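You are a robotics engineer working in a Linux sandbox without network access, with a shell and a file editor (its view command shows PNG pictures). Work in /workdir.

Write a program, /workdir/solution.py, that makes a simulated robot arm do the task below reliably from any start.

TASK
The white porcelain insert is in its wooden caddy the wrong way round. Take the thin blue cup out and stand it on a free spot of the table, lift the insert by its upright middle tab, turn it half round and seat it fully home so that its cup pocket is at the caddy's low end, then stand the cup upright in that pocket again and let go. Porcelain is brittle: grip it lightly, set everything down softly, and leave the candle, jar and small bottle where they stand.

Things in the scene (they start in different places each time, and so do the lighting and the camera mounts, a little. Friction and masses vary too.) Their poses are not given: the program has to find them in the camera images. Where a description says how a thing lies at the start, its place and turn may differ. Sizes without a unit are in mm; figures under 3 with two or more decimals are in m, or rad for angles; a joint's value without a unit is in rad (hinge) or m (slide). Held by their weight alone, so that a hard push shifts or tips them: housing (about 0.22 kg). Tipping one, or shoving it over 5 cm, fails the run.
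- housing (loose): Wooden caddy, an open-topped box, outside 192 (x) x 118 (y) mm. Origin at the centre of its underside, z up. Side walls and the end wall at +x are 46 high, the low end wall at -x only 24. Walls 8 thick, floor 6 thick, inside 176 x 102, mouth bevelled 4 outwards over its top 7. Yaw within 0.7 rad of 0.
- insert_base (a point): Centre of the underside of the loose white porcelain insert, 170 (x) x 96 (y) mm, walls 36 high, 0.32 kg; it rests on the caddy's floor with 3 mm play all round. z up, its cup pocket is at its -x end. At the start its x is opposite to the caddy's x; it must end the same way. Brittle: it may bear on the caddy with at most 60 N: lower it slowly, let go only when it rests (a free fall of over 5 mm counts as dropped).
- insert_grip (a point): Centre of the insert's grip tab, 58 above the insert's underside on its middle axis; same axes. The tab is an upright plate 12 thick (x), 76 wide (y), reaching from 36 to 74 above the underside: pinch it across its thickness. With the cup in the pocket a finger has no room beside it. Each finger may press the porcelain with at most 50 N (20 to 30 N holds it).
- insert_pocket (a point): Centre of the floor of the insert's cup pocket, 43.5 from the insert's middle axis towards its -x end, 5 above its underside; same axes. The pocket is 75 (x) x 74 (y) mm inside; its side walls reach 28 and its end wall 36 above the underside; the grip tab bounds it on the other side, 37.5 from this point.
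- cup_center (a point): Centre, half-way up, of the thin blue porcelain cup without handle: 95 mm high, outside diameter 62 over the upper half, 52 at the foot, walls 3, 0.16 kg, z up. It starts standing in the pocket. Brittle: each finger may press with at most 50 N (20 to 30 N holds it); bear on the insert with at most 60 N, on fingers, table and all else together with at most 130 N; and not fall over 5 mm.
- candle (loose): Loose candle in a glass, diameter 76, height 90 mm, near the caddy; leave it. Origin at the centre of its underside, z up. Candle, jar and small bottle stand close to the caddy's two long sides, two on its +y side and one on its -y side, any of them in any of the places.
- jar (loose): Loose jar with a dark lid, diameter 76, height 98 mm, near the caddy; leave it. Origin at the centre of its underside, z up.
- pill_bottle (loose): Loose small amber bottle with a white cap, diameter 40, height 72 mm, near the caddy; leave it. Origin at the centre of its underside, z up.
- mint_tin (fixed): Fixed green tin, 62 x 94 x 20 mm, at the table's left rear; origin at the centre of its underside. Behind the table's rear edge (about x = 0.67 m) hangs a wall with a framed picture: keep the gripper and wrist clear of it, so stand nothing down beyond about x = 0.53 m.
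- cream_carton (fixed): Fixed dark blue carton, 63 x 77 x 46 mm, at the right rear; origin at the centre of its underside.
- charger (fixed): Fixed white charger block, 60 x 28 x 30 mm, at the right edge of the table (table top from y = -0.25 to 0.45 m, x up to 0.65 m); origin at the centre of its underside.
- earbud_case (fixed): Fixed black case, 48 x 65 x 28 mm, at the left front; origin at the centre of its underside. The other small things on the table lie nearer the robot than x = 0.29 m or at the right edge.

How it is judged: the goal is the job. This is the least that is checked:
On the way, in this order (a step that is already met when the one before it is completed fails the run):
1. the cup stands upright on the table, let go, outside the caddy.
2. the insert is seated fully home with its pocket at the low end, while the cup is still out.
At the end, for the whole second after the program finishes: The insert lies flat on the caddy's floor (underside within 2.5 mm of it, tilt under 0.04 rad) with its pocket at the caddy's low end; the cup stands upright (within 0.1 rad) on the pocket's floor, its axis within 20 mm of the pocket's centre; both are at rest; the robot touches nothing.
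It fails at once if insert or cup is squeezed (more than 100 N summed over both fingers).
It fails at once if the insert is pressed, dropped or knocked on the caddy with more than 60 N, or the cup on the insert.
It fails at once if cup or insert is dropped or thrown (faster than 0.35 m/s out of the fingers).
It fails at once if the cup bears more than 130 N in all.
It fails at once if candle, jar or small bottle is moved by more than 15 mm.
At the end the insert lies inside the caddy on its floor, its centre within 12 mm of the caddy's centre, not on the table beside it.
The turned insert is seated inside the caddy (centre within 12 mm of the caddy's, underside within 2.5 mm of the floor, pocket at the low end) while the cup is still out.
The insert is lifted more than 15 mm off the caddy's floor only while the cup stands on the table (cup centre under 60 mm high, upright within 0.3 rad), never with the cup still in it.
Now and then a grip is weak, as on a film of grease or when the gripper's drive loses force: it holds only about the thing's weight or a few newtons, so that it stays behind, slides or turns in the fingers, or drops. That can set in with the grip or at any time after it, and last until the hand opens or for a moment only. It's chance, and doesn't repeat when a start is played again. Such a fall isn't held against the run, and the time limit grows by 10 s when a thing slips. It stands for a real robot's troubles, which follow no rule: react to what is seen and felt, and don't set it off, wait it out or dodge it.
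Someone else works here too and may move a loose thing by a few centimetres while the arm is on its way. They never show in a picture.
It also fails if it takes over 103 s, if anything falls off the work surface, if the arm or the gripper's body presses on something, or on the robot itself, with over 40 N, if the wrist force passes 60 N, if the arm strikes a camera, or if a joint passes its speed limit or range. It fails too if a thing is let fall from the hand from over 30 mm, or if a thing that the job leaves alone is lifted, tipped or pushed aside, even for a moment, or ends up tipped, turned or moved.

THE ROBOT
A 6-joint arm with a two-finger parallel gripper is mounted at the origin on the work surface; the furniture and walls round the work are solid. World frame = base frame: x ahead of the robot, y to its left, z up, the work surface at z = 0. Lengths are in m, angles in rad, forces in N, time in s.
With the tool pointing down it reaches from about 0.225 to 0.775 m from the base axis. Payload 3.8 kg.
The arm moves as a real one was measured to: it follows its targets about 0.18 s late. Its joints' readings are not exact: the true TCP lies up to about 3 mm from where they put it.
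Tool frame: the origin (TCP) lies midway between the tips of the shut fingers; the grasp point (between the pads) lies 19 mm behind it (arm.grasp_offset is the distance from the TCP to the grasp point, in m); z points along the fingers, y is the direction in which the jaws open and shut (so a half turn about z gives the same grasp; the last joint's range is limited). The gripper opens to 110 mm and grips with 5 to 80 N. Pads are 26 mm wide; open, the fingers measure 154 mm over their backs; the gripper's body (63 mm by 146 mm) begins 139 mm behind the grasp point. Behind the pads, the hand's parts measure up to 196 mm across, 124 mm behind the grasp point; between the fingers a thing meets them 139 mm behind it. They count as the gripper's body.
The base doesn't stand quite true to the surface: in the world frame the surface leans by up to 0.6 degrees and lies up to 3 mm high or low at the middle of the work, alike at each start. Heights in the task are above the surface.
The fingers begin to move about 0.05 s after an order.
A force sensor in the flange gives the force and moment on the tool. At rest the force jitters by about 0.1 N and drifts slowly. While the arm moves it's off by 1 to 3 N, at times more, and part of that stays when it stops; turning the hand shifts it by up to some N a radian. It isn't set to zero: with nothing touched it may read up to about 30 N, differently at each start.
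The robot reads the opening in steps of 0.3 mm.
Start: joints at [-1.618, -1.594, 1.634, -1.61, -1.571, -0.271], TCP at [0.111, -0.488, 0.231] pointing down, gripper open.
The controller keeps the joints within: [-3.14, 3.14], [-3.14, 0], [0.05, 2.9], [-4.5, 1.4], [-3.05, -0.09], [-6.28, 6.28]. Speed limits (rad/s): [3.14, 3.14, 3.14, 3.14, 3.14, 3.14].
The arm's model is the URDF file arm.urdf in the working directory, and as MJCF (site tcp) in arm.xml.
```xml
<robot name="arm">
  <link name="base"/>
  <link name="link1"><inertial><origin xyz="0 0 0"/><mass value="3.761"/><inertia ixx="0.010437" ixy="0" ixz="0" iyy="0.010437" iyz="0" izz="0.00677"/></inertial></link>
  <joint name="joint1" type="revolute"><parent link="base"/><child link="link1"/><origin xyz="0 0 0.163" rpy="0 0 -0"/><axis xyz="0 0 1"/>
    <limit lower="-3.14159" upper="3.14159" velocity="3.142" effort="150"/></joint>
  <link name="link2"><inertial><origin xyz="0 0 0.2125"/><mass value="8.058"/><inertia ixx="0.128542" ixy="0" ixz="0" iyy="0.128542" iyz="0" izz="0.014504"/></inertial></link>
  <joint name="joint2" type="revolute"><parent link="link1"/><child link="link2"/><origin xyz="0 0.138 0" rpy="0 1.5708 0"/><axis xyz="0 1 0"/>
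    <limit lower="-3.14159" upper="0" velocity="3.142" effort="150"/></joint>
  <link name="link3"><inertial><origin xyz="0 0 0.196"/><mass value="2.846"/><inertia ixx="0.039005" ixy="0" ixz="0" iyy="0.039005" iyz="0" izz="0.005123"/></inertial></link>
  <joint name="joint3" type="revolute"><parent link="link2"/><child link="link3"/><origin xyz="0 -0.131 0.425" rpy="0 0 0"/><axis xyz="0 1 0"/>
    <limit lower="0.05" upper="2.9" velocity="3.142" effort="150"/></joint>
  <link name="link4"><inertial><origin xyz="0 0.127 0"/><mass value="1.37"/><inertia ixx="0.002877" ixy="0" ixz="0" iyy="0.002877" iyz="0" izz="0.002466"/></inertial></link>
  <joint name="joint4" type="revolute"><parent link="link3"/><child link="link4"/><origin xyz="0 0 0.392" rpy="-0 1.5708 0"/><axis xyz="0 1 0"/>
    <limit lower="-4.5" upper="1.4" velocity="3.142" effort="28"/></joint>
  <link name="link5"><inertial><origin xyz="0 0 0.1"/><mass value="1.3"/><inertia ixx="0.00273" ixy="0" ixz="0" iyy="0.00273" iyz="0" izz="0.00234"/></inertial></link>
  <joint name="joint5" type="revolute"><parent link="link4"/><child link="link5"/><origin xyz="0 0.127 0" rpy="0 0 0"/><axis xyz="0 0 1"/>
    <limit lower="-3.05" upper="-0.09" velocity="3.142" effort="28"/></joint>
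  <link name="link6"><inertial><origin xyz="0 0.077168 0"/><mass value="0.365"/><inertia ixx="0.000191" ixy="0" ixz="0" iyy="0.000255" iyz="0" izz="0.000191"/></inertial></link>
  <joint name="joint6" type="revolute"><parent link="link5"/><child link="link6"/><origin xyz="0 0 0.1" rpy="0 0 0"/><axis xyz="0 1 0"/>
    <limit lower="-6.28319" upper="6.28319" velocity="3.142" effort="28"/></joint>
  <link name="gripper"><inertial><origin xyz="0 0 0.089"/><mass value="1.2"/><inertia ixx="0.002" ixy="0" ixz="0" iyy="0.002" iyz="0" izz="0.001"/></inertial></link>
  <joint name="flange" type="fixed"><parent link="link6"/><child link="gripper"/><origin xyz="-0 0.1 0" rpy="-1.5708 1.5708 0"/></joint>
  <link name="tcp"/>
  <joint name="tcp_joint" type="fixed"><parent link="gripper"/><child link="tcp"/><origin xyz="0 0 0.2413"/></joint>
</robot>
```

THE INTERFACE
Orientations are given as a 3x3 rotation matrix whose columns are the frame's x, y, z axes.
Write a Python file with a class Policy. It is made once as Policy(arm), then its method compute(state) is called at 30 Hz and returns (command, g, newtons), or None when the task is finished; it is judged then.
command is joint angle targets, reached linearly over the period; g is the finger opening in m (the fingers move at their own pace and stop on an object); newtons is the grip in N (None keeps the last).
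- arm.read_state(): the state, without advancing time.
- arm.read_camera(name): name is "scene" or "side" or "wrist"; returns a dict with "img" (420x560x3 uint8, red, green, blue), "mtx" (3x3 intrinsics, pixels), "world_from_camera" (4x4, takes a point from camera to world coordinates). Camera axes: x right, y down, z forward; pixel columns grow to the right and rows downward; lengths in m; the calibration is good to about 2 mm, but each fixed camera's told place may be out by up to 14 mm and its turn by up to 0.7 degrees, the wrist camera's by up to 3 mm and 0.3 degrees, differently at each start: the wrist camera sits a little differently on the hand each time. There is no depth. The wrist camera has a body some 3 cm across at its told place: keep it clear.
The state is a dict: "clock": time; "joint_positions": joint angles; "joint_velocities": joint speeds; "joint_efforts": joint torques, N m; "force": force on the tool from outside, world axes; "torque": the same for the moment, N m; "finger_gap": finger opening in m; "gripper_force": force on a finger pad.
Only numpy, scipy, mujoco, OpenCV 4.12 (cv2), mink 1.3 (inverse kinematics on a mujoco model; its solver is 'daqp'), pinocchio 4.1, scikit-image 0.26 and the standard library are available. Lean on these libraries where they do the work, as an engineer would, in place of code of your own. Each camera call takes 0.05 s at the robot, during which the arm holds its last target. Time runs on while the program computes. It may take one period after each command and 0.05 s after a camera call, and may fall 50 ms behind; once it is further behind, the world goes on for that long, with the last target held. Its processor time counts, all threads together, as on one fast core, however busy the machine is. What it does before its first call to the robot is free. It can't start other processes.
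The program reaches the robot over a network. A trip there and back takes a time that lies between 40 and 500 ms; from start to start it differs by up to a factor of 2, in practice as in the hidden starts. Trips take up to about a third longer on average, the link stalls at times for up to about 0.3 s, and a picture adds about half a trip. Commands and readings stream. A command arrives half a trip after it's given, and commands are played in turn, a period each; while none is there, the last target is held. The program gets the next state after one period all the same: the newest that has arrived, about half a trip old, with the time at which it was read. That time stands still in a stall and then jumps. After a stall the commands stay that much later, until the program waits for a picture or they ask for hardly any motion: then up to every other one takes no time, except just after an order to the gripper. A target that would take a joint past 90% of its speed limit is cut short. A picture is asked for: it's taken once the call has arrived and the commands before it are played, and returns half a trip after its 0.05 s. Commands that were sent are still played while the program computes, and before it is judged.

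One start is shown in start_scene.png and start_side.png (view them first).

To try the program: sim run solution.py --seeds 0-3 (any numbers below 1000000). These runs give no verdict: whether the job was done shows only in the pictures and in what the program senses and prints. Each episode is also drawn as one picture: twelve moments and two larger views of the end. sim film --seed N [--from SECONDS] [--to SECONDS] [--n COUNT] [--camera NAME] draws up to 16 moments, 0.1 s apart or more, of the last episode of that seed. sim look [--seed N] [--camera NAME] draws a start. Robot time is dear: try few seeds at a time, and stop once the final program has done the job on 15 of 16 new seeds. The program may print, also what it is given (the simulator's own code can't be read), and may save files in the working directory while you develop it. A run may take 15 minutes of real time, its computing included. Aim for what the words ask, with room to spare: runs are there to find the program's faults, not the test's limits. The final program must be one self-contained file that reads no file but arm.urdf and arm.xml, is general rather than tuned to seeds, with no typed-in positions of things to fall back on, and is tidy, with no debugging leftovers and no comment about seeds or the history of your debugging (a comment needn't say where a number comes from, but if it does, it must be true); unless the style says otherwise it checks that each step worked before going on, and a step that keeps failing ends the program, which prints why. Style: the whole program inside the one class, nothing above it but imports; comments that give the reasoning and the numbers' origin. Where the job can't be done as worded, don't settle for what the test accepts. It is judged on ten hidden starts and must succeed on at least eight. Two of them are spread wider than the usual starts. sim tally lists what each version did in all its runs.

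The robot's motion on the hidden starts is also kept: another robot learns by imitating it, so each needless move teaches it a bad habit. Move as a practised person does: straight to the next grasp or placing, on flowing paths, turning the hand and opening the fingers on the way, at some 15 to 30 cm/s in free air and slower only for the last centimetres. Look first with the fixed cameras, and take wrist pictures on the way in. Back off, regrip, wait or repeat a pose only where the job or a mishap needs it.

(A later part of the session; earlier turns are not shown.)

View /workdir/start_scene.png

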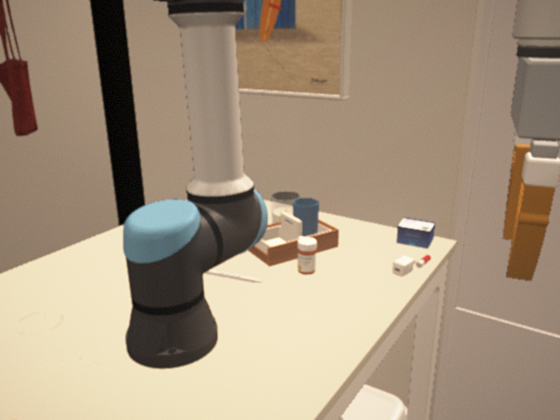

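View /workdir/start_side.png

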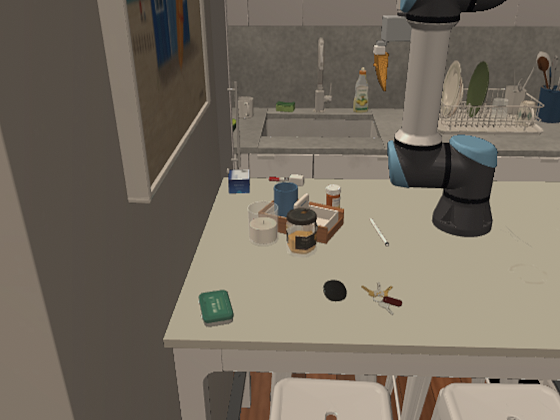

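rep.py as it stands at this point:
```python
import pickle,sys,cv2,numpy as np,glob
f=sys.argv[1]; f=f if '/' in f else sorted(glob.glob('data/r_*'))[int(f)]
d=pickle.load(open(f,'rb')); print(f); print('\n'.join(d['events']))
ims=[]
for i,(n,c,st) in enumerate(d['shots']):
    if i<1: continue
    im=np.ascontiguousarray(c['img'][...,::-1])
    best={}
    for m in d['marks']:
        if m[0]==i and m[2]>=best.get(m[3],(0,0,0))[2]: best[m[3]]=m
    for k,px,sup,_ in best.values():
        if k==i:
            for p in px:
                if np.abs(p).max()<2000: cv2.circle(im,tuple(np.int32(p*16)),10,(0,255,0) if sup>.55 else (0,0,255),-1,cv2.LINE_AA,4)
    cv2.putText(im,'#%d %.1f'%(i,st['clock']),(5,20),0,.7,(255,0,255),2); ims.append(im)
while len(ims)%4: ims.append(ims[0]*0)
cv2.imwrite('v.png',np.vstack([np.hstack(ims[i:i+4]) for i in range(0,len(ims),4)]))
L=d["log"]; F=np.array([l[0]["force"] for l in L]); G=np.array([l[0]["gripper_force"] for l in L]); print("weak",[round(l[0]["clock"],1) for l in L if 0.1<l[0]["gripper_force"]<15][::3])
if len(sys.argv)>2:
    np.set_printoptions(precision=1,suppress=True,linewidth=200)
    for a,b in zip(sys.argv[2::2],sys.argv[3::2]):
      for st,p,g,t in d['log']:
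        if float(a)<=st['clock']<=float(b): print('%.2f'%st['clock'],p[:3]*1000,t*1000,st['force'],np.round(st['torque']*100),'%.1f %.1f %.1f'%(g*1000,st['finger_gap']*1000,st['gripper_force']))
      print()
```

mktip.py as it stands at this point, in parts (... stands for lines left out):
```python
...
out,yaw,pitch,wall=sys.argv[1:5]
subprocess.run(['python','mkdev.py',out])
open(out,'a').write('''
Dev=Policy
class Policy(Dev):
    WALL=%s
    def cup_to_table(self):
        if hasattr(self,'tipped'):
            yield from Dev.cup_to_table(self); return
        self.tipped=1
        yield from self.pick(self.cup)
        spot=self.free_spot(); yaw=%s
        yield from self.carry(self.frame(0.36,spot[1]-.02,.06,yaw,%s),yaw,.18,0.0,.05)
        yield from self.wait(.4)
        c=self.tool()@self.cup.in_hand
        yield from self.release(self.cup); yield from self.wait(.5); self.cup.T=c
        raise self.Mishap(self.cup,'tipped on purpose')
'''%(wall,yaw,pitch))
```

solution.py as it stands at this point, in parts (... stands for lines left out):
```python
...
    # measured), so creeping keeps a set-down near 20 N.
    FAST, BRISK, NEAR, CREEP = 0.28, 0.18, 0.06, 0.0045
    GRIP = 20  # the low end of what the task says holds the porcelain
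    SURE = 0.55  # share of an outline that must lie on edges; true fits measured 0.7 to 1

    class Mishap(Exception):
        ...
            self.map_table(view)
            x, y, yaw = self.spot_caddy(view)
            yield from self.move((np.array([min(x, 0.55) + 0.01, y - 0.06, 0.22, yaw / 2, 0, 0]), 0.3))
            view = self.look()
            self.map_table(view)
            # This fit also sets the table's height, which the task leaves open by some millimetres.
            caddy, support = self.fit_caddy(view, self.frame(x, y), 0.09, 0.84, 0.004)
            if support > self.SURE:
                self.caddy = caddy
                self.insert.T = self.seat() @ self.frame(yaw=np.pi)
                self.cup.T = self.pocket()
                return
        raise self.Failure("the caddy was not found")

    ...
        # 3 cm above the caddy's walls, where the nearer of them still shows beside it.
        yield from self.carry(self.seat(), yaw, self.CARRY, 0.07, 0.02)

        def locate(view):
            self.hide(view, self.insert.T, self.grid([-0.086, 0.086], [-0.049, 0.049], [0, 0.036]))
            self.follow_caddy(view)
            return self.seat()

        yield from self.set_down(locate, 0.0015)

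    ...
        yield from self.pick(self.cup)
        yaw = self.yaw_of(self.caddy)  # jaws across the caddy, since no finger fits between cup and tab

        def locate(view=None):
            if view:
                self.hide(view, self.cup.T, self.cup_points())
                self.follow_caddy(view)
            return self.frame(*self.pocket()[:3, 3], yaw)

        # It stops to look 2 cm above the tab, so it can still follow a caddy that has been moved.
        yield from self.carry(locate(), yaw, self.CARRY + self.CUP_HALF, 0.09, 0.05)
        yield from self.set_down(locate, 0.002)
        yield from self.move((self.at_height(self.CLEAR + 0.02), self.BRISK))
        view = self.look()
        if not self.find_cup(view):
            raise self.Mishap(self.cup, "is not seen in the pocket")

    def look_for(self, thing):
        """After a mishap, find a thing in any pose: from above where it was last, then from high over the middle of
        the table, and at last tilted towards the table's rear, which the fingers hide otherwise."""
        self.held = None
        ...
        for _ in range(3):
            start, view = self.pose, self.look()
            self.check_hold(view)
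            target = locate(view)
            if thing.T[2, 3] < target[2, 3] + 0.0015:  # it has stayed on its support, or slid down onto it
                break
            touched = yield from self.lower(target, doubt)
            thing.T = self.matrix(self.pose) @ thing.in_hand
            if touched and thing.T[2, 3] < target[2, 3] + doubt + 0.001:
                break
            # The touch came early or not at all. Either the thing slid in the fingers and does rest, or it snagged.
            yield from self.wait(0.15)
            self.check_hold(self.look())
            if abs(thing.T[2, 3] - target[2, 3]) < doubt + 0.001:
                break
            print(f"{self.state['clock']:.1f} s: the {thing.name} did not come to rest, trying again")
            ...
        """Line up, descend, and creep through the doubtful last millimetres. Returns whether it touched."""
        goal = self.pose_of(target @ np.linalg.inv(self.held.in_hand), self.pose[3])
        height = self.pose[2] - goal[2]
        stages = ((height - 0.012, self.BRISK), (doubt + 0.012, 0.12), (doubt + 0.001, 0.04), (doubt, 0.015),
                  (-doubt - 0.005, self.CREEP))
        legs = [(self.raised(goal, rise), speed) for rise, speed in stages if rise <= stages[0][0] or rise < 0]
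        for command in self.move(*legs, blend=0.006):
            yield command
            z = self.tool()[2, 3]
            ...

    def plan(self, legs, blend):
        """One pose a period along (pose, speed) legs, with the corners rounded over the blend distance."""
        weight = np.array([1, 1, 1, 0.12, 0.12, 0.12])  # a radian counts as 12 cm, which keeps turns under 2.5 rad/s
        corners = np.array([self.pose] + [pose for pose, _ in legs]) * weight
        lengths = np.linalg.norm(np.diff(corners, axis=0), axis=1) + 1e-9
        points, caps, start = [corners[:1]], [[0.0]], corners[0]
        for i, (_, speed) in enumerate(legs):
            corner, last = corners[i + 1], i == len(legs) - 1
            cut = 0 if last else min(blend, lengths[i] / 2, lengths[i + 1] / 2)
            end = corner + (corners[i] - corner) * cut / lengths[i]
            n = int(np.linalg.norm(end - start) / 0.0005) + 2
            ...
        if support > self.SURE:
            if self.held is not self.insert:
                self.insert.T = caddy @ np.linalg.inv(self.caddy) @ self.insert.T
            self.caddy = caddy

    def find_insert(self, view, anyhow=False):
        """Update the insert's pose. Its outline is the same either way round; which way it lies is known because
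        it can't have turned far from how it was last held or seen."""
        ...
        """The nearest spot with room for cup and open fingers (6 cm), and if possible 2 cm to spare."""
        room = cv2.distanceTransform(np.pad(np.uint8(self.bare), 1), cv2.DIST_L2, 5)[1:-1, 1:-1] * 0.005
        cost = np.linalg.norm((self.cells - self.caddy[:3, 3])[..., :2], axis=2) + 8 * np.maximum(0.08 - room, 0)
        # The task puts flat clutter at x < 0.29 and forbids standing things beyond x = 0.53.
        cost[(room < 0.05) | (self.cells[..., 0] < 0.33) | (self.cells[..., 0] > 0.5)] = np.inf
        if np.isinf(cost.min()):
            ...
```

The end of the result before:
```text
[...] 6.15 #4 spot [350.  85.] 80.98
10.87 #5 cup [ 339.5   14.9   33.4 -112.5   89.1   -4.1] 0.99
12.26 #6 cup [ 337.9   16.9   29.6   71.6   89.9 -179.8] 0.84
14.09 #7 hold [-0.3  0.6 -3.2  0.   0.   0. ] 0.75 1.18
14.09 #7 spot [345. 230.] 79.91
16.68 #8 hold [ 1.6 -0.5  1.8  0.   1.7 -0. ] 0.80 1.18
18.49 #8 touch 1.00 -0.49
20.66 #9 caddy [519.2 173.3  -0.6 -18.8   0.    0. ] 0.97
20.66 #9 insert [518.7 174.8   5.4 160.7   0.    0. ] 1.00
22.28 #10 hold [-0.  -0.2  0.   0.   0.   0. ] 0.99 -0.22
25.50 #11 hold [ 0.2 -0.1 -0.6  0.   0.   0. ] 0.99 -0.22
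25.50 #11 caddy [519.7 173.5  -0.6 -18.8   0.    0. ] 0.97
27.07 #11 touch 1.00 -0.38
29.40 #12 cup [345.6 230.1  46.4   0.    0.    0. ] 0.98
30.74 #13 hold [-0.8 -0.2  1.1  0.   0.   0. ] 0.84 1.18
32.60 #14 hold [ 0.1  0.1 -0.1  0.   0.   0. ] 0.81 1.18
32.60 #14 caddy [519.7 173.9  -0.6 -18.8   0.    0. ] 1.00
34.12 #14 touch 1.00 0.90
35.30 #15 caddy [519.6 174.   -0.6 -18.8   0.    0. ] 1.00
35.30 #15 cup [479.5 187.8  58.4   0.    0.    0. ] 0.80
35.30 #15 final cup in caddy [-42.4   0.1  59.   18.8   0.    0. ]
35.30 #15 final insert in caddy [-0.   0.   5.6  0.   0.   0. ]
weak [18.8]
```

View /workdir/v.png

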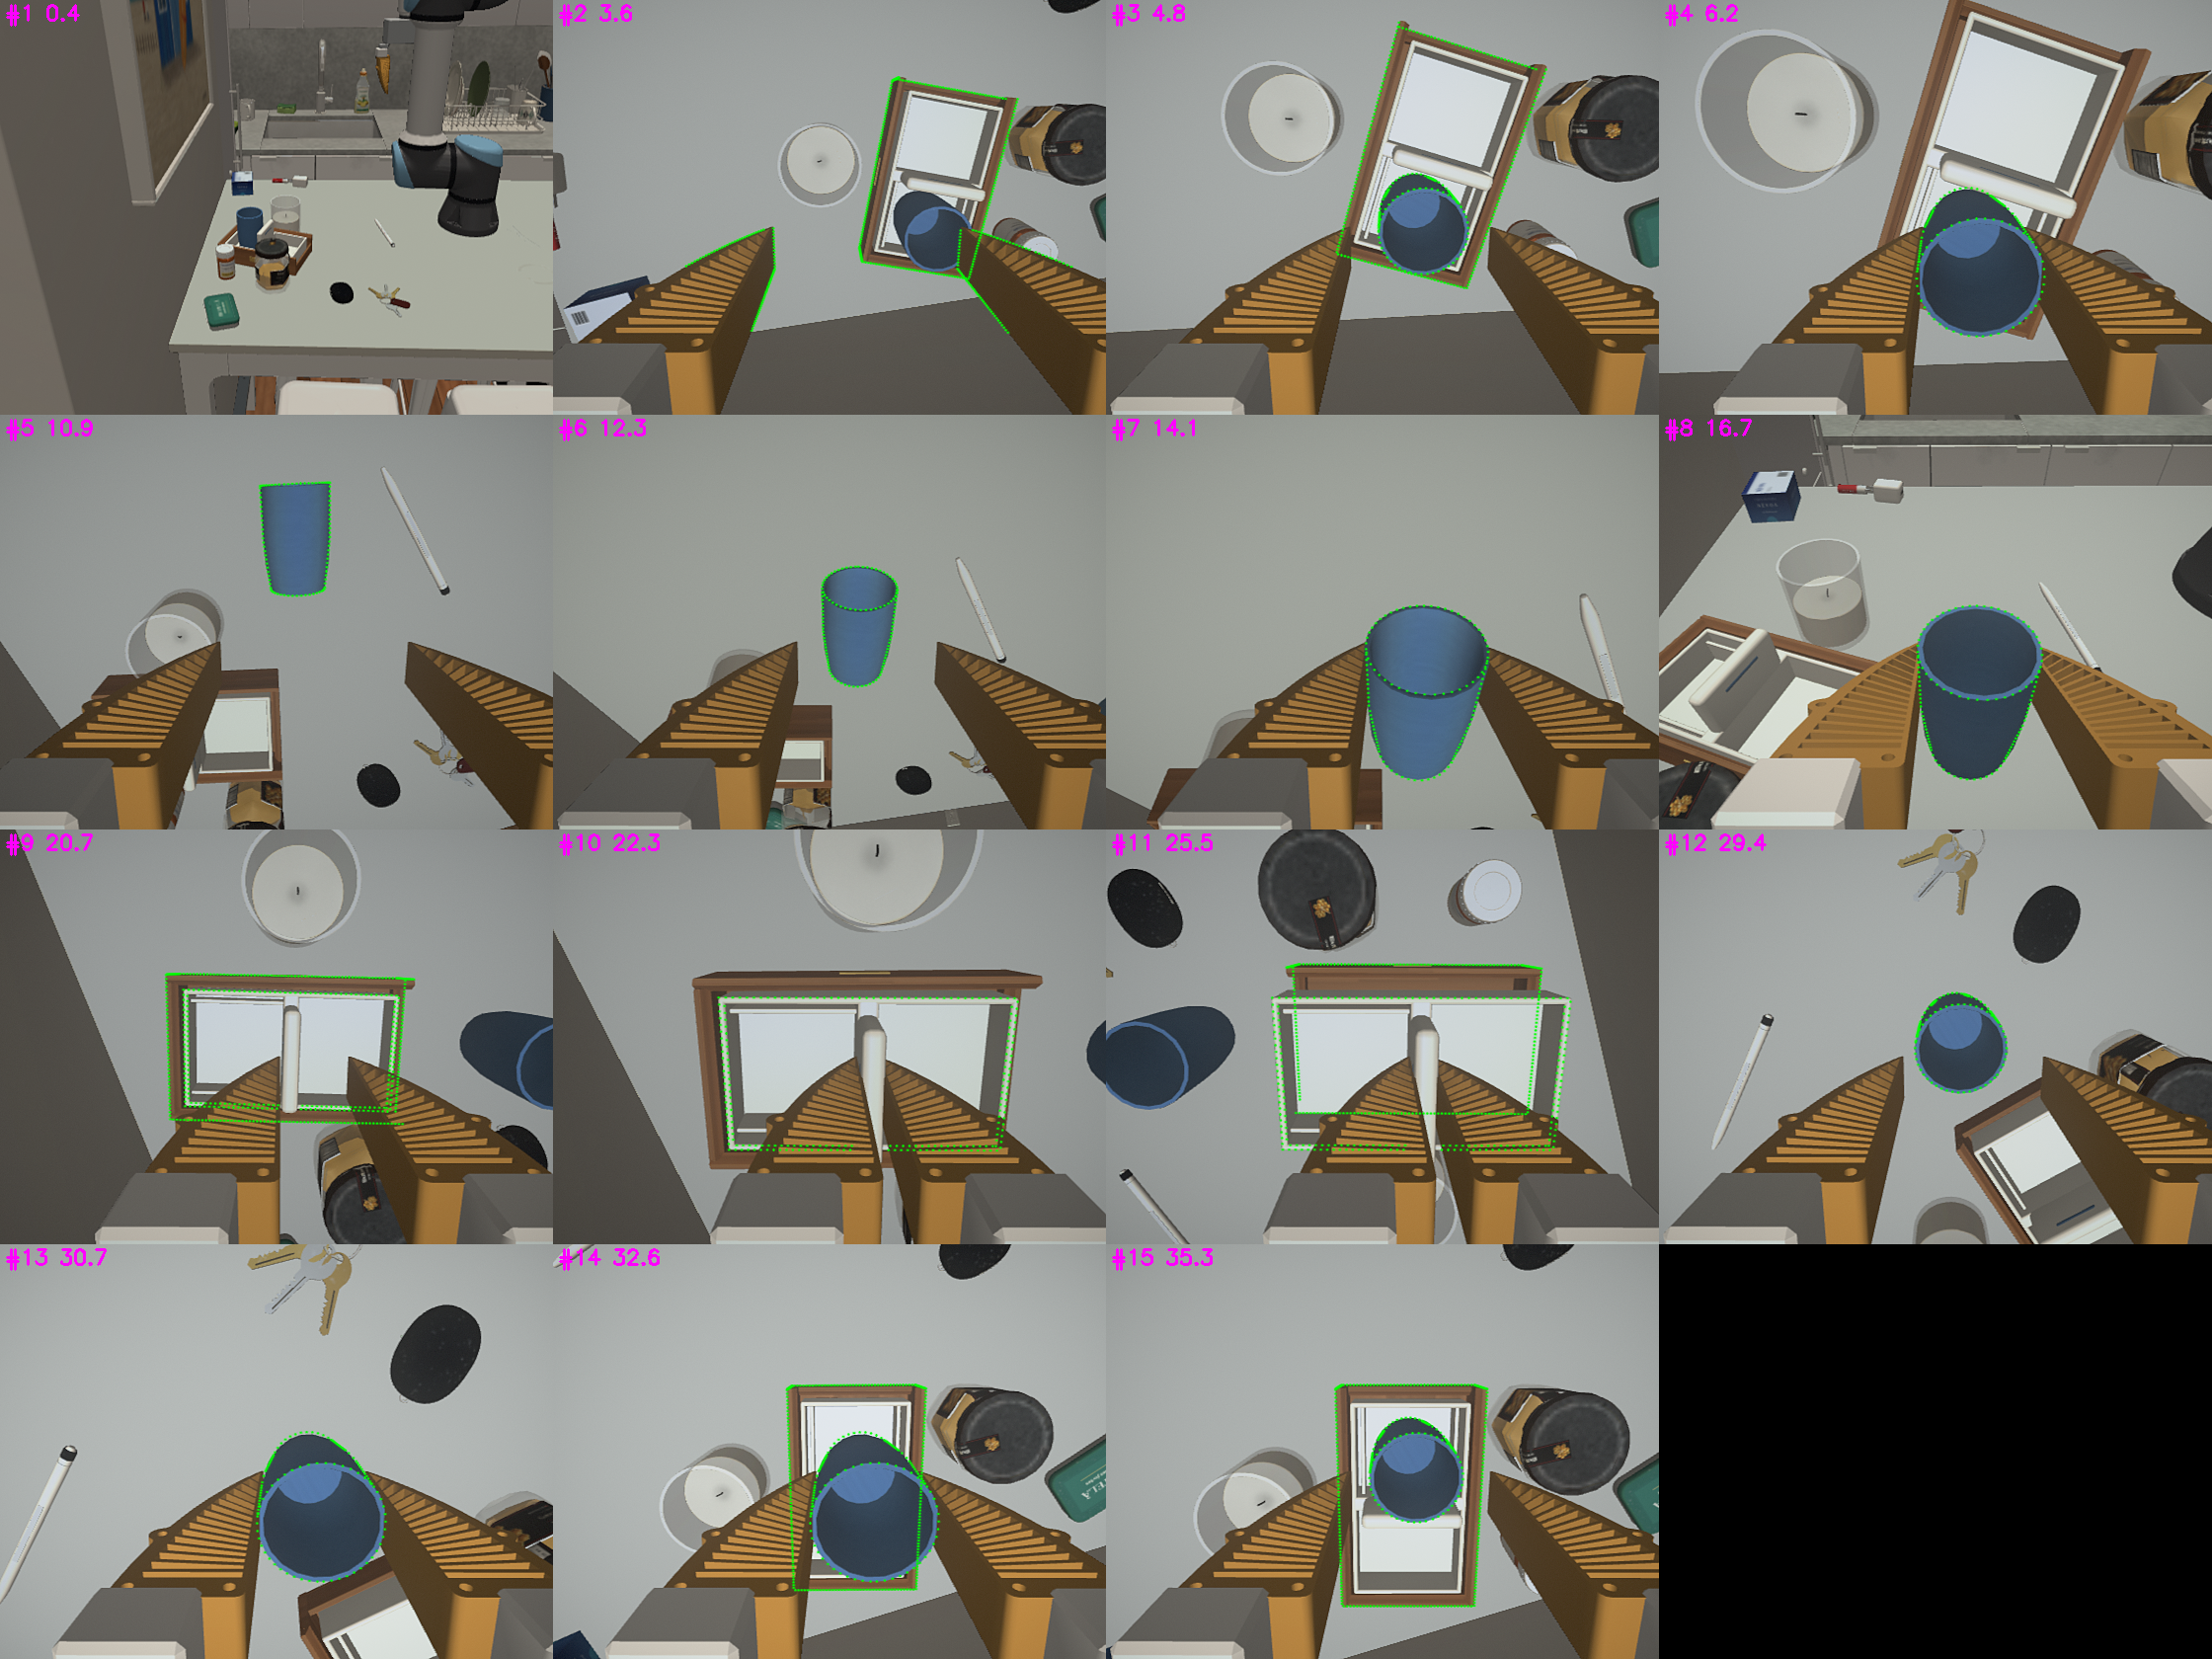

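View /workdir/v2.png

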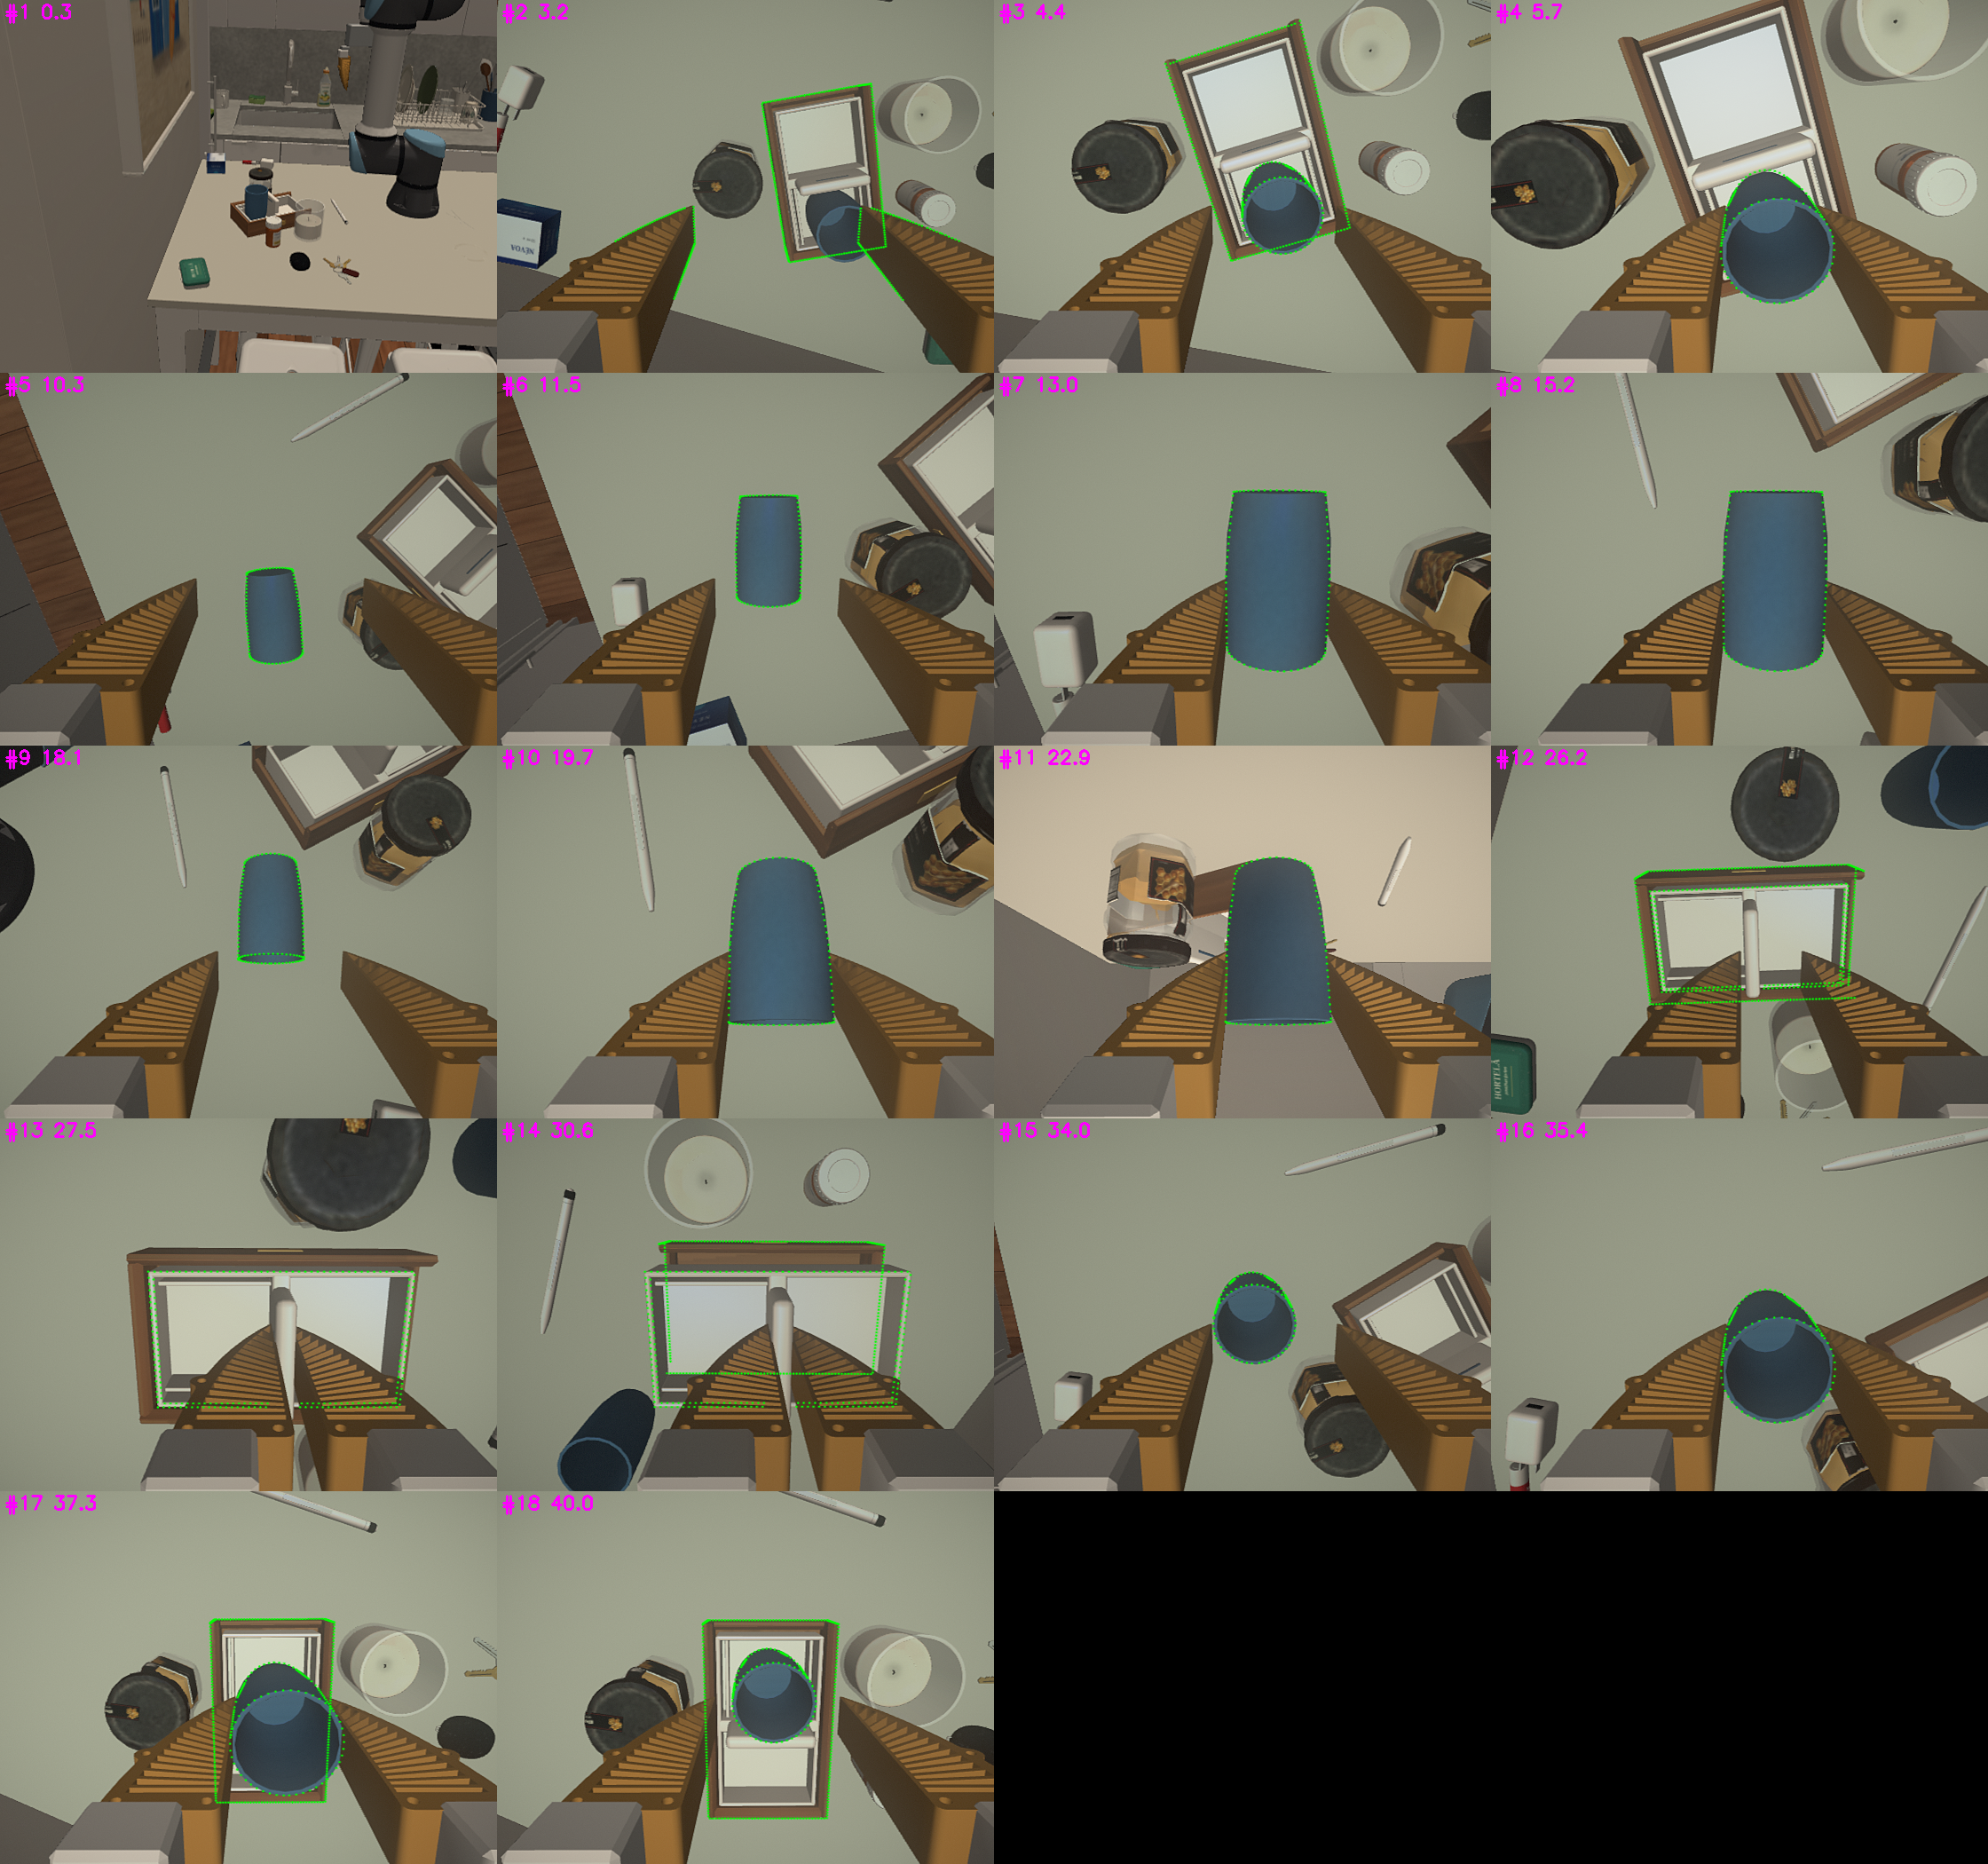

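```bash
cd /workdir; mv data/r_* old/; python - <<'E'
s=open('solution.py').read()
def rep(a,b):
    global s
    assert s.count(a)==1,a
    s=s.replace(a,b)
rep('''        weight = np.array([1, 1, 1, 0.12, 0.12, 0.12])  # a radian counts as 12 cm, which keeps turns under 2.5 rad/s
        corners = np.array([self.pose] + [pose for pose, _ in legs]) * weight
''','''        corners = np.array([self.pose] + [pose for pose, _ in legs])
        # A radian about the fingers' axis counts as 12 cm, which keeps such turns under 2.5 rad/s. Any other turn
        # swings the wrist, 34 cm behind the fingertips.
        weight = np.array([1, 1, 1, 0.12 + 0.34 * np.sin(np.abs(corners[:, 4:]).max()), 0.34, 0.34])
        corners = corners * weight
''')
rep('''        stages = ((height - 0.012, self.BRISK), (doubt + 0.012, 0.12), (doubt + 0.001, 0.04), (doubt, 0.015),
                  (-doubt - 0.005, self.CREEP))
        legs = [(self.raised(goal, rise), speed) for rise, speed in stages if rise <= stages[0][0] or rise < 0]
''','''        stages = [(height - 0.012, self.BRISK)] if height > doubt + 0.025 else []
        stages += [(doubt + 0.012, 0.12), (doubt + 0.001, 0.04), (doubt, 0.015), (-doubt - 0.005, self.CREEP)]
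        legs = [(self.raised(goal, rise), speed) for rise, speed in stages if rise < height or rise < 0]
''')
rep('''        view = self.look()
        if abs(self.state["finger_gap"] - thing.width) > 0.005:
''','''        view = self.look()
        for _ in range(15):  # readings come late when the link stalls
            if self.state["gripper_force"] > 1:
                break
            yield self.command()
        if abs(self.state["finger_gap"] - thing.width) > 0.005:
''')
rep('''            self.follow_caddy(view)
            return self.seat()
''','''            return self.seat() if self.follow_caddy(view) else None
''')
rep('''        def locate(view=None):
            if view:
                self.hide(view, self.cup.T, self.cup_points())
                self.follow_caddy(view)
            return self.frame(*self.pocket()[:3, 3], yaw)
''','''        def locate(view):
            self.hide(view, self.cup.T, self.cup_points())
            return self.frame(*self.pocket()[:3, 3], yaw) if self.follow_caddy(view) else None
''')
rep("self.carry(locate(), yaw,","self.carry(self.frame(*self.pocket()[:3, 3], yaw), yaw,")
rep('''            self.caddy = caddy

''','''            self.caddy = caddy
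        return support > self.SURE

''')
rep('''            target = locate(view)
''','''            target = locate(view)
            if target is None:  # the target has been moved out of sight below the thing, which hides less from higher up
                yield from self.move((self.raised(start, 0.15), self.FAST))
                view = self.look()
                self.check_hold(view)
                if (target := locate(view)) is None:
                    raise self.Failure(f"the place for the {thing.name} can't be seen")
                goal = self.pose_of(target @ np.linalg.inv(thing.in_hand), start[3])
                yield from self.move(*[(self.raised(goal, start[2] + rise - goal[2]), self.FAST) for rise in (0.08, 0)])
                continue
''')
rep("true fits measured 0.7 to 1","true fits measured 0.6 to 1")
rep("# The task puts flat clutter at x < 0.29 and forbids","# The task puts the small clutter at x < 0.29 and forbids")
open('solution.py','w').write(s)
E
cat > mkmove.py <<'E'
import sys,subprocess
out,dx,dy=sys.argv[1:4]
subprocess.run(['python','mkdev.py',out])
open(out,'a').write('''
Dev=Policy
class Policy(Dev):
    def shift(self,dx,dy,a,cup):
        D=self.caddy@self.frame(dx,dy,0,a)@np.linalg.inv(self.caddy)
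        self.caddy=D@self.caddy
        if self.held is not self.insert: self.insert.T=D@self.insert.T
        if cup: self.cup.T=D@self.cup.T
    def pick(self,thing):
        dx,dy=%s,%s
        if thing is self.cup and self.cup_is_out(): self.cup.T[:2,3]+=(dx,dy)
        else: self.shift(dx,dy,.15,thing is self.cup)
        yield from Dev.pick(self,thing)
        if thing is self.insert: self.shift(-.03,0,0,False); self.blind=dy>0
        elif self.cup_is_out(): self.shift(dx,dy*.5,0,False)
    def follow_caddy(self,v):
        if getattr(self,'blind',0): self.blind=0; return False
        return Dev.follow_caddy(self,v)
'''%(dx,dy))
E
python mkmove.py injA.py -0.02 0.035; python mkmove.py injB.py 0.025 -0.035; sim run injA.py --seeds 15;  sim run injB.py --seeds 16; python rep.py 1; cp v.png v2.png; python rep.py 0
```

View /workdir/v.png

```text
seed 15: ran (33.6 s, 0.48 s of it while the program computed)
  peaks (forces smoothed over 0.04 s; joint_speed as a share of its limit): {'wrist_N': 15.66, 'joint_speed': 0.64}
  printed:
    data/r_1799215613416.pkl
seed 15 drawn, picture: /workdir/pics/film_23_15.png
1 run
seed 16: ran (38.86 s, 0.47 s of it while the program computed)
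  peaks (forces smoothed over 0.04 s; joint_speed as a share of its limit): {'wrist_N': 16.9, 'joint_speed': 0.63}
  printed:
    26.4 s: the cup did not come to rest, trying again
    31.3 s: the cup did not come to rest, trying again
    36.5 s: the cup did not come to rest, trying again
    Stopped at 37.5 s: the cup does not come to rest
    data/r_1799215671209.pkl
seed 16 drawn, picture: /workdir/pics/film_24_16.png
1 run
data/r_1799215671209.pkl
0.00 #1 side [550.   60.    0.  -11.5   0.    0. ]
3.36 #2 mount [ 0.8 -2.6  0.5 -0.  -0.1  0.1] 0.96
3.36 #2 caddy [538.2  79.8  -0.4 -11.8   0.    0. ] 0.92
4.45 #3 caddy [538.4  79.7  -0.4 -11.9   0.    0. ] 0.92
4.45 #3 cup [585.1  67.2  58.1   0.    0.    0. ] 0.58
5.08 #4 caddy [538.5  79.9  -0.4 -11.9   0.    0. ] 0.88
5.08 #4 cup [585.3  67.1  58.1   0.    0.    0. ] 0.62
6.42 #5 hold [0. 0. 0. 0. 0. 0.] 0.46 0.00
6.42 #5 spot [395. -35.] 79.92
8.57 #6 hold [-1.  -0.1  0.   0.   0.   0. ] 0.70 1.67
9.82 #6 touch 1.00 1.44
11.88 #7 caddy [538.8  80.   -0.4 -11.8   0.    0. ] 0.97
11.88 #7 insert [538.9  79.1   5.6 168.6   0.    0. ] 1.00
12.57 #8 caddy [538.9  79.8  -0.4 -11.9   0.    0. ] 0.98
12.57 #8 insert [539.   79.2   5.6 168.6   0.    0. ] 1.00
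13.90 #9 hold [-0.  -0.1  0.   0.   0.   0. ] 1.00 -0.25
16.94 #10 hold [ 0.3  0.  -0.4  0.   0.   0. ] 0.99 -0.25
16.94 #10 caddy [539.8  79.9  -0.4 -11.8   0.    0. ] 0.97
18.54 #10 touch 1.00 -0.01
20.57 #11 cup [395.9 -35.1  48.6   0.    0.    0. ] 0.96
21.23 #12 cup [395.7 -35.   48.6   0.    0.    0. ] 0.92
22.53 #13 hold [-0.2 -0.  -0.2  0.   0.   0. ] 0.71 1.67
24.44 #14 hold [ 17.2   1.4 -10.4  -0.  -15.3   0. ] 0.64 1.67
24.44 #14 caddy [538.7  80.1  -0.4 -11.8   0.    0. ] 1.00
26.03 #14 touch 1.00 10.29
26.37 #15 hold [  9.5  -1.1 -18.   -0.   -3.4   0. ] 0.68 1.67
27.46 #16 hold [ 0. -0.  0. -0.  0. -0.] 0.46 1.67
27.46 #16 caddy [535.   80.3  -0.4 -12.4   0.    0. ] 0.95
31.00 #16 touch 0.00 -7.00
31.33 #17 hold [ 0. -0.  0. -0.  0. -0.] 0.39 1.67
32.54 #18 hold [ 0. -0.  0. -0.  0. -0.] 0.32 1.67
32.54 #18 caddy [534.9  80.3  -0.4 -12.4   0.    0. ] 0.99
36.08 #18 touch 0.00 -7.00
36.45 #19 hold [ 0. -0.  0. -0.  0. -0.] 0.47 1.67
37.45 #19 final cup in caddy [-43.6  -0.   51.7   0.6   0.   -0. ]
37.45 #19 final insert in caddy [ 0. -0.  6.  0.  0.  0.]
weak [10.0]
data/r_1799215613416.pkl
0.00 #1 side [440.  200.    0.  -40.1   0.    0. ]
3.77 #2 mount [ 2.5 -0.6  1.6 -0.   0.1  0.2] 1.00
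3.77 #2 caddy [441.5 187.4  -1.4 -36.4   0.    0. ] 0.96
5.03 #3 caddy [441.1 187.3  -1.4 -36.    0.    0. ] 0.96
5.03 #3 cup [474.1 156.6  57.1   0.    0.    0. ] 0.95
5.90 #4 caddy [440.2 185.3  -1.4 -36.2   0.    0. ] 0.91
5.90 #4 cup [473.5 154.9  57.1   0.    0.    0. ] 0.84
7.53 #5 hold [-1.3 -0.2  0.   0.   0.   0. ] 0.83 2.39
7.53 #5 spot [430.   5.] 80.98
9.54 #6 hold [-0. -0. -0.  0.  0.  0.] 0.83 2.39
10.88 #6 touch 1.00 1.15
13.22 #7 caddy [441.2 188.4  -1.4 -35.5   0.    0. ] 0.92
13.22 #7 insert [440.4 187.    4.6 143.7   0.    0. ] 0.96
13.97 #8 caddy [440.6 185.7  -1.4 -36.2   0.    0. ] 0.98
13.97 #8 insert [440.  184.7   4.6 143.1   0.    0. ] 0.98
15.43 #9 hold [-0.2 -1.4  0.   0.   0.   0. ] 1.00 0.15
18.54 #10 hold [ 0.3  0.  -0.2  0.   0.   0. ] 0.99 0.15
19.73 #11 hold [-0.1 -0.1 -0.2  0.   0.   0. ] 0.99 0.15
19.73 #11 caddy [440.6 185.7  -1.4 -36.2   0.    0. ] 0.98
20.94 #12 hold [ 0. -0. -0.  0.  0.  0.] 0.99 0.15
20.94 #12 caddy [440.3 186.3  -1.4 -36.2   0.    0. ] 0.97
22.48 #12 touch 1.00 -0.26
24.51 #13 cup [431.9   3.4  47.3   0.    0.    0. ] 0.89
25.26 #14 cup [431.8   3.8  47.3   0.    0.    0. ] 0.90
26.68 #15 hold [-2.  -0.2 -0.2  0.   0.   0. ] 0.87 2.39
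29.04 #16 hold [ 0.   0.1 -0.1  0.   0.   0. ] 0.87 2.39
29.04 #16 caddy [441.3 186.9  -1.4 -36.1   0.    0. ] 1.00
30.91 #16 touch 1.00 0.20
32.15 #17 caddy [441.4 186.9  -1.4 -36.    0.    0. ] 0.75
32.15 #17 cup [407.6 211.9  57.    0.    0.    0. ] 0.87
32.15 #17 final cup in caddy [-42.    0.3  58.4  36.    0.    0. ]
32.15 #17 final insert in caddy [0.  0.  5.7 0.  0.  0. ]
weak [11.1]
```

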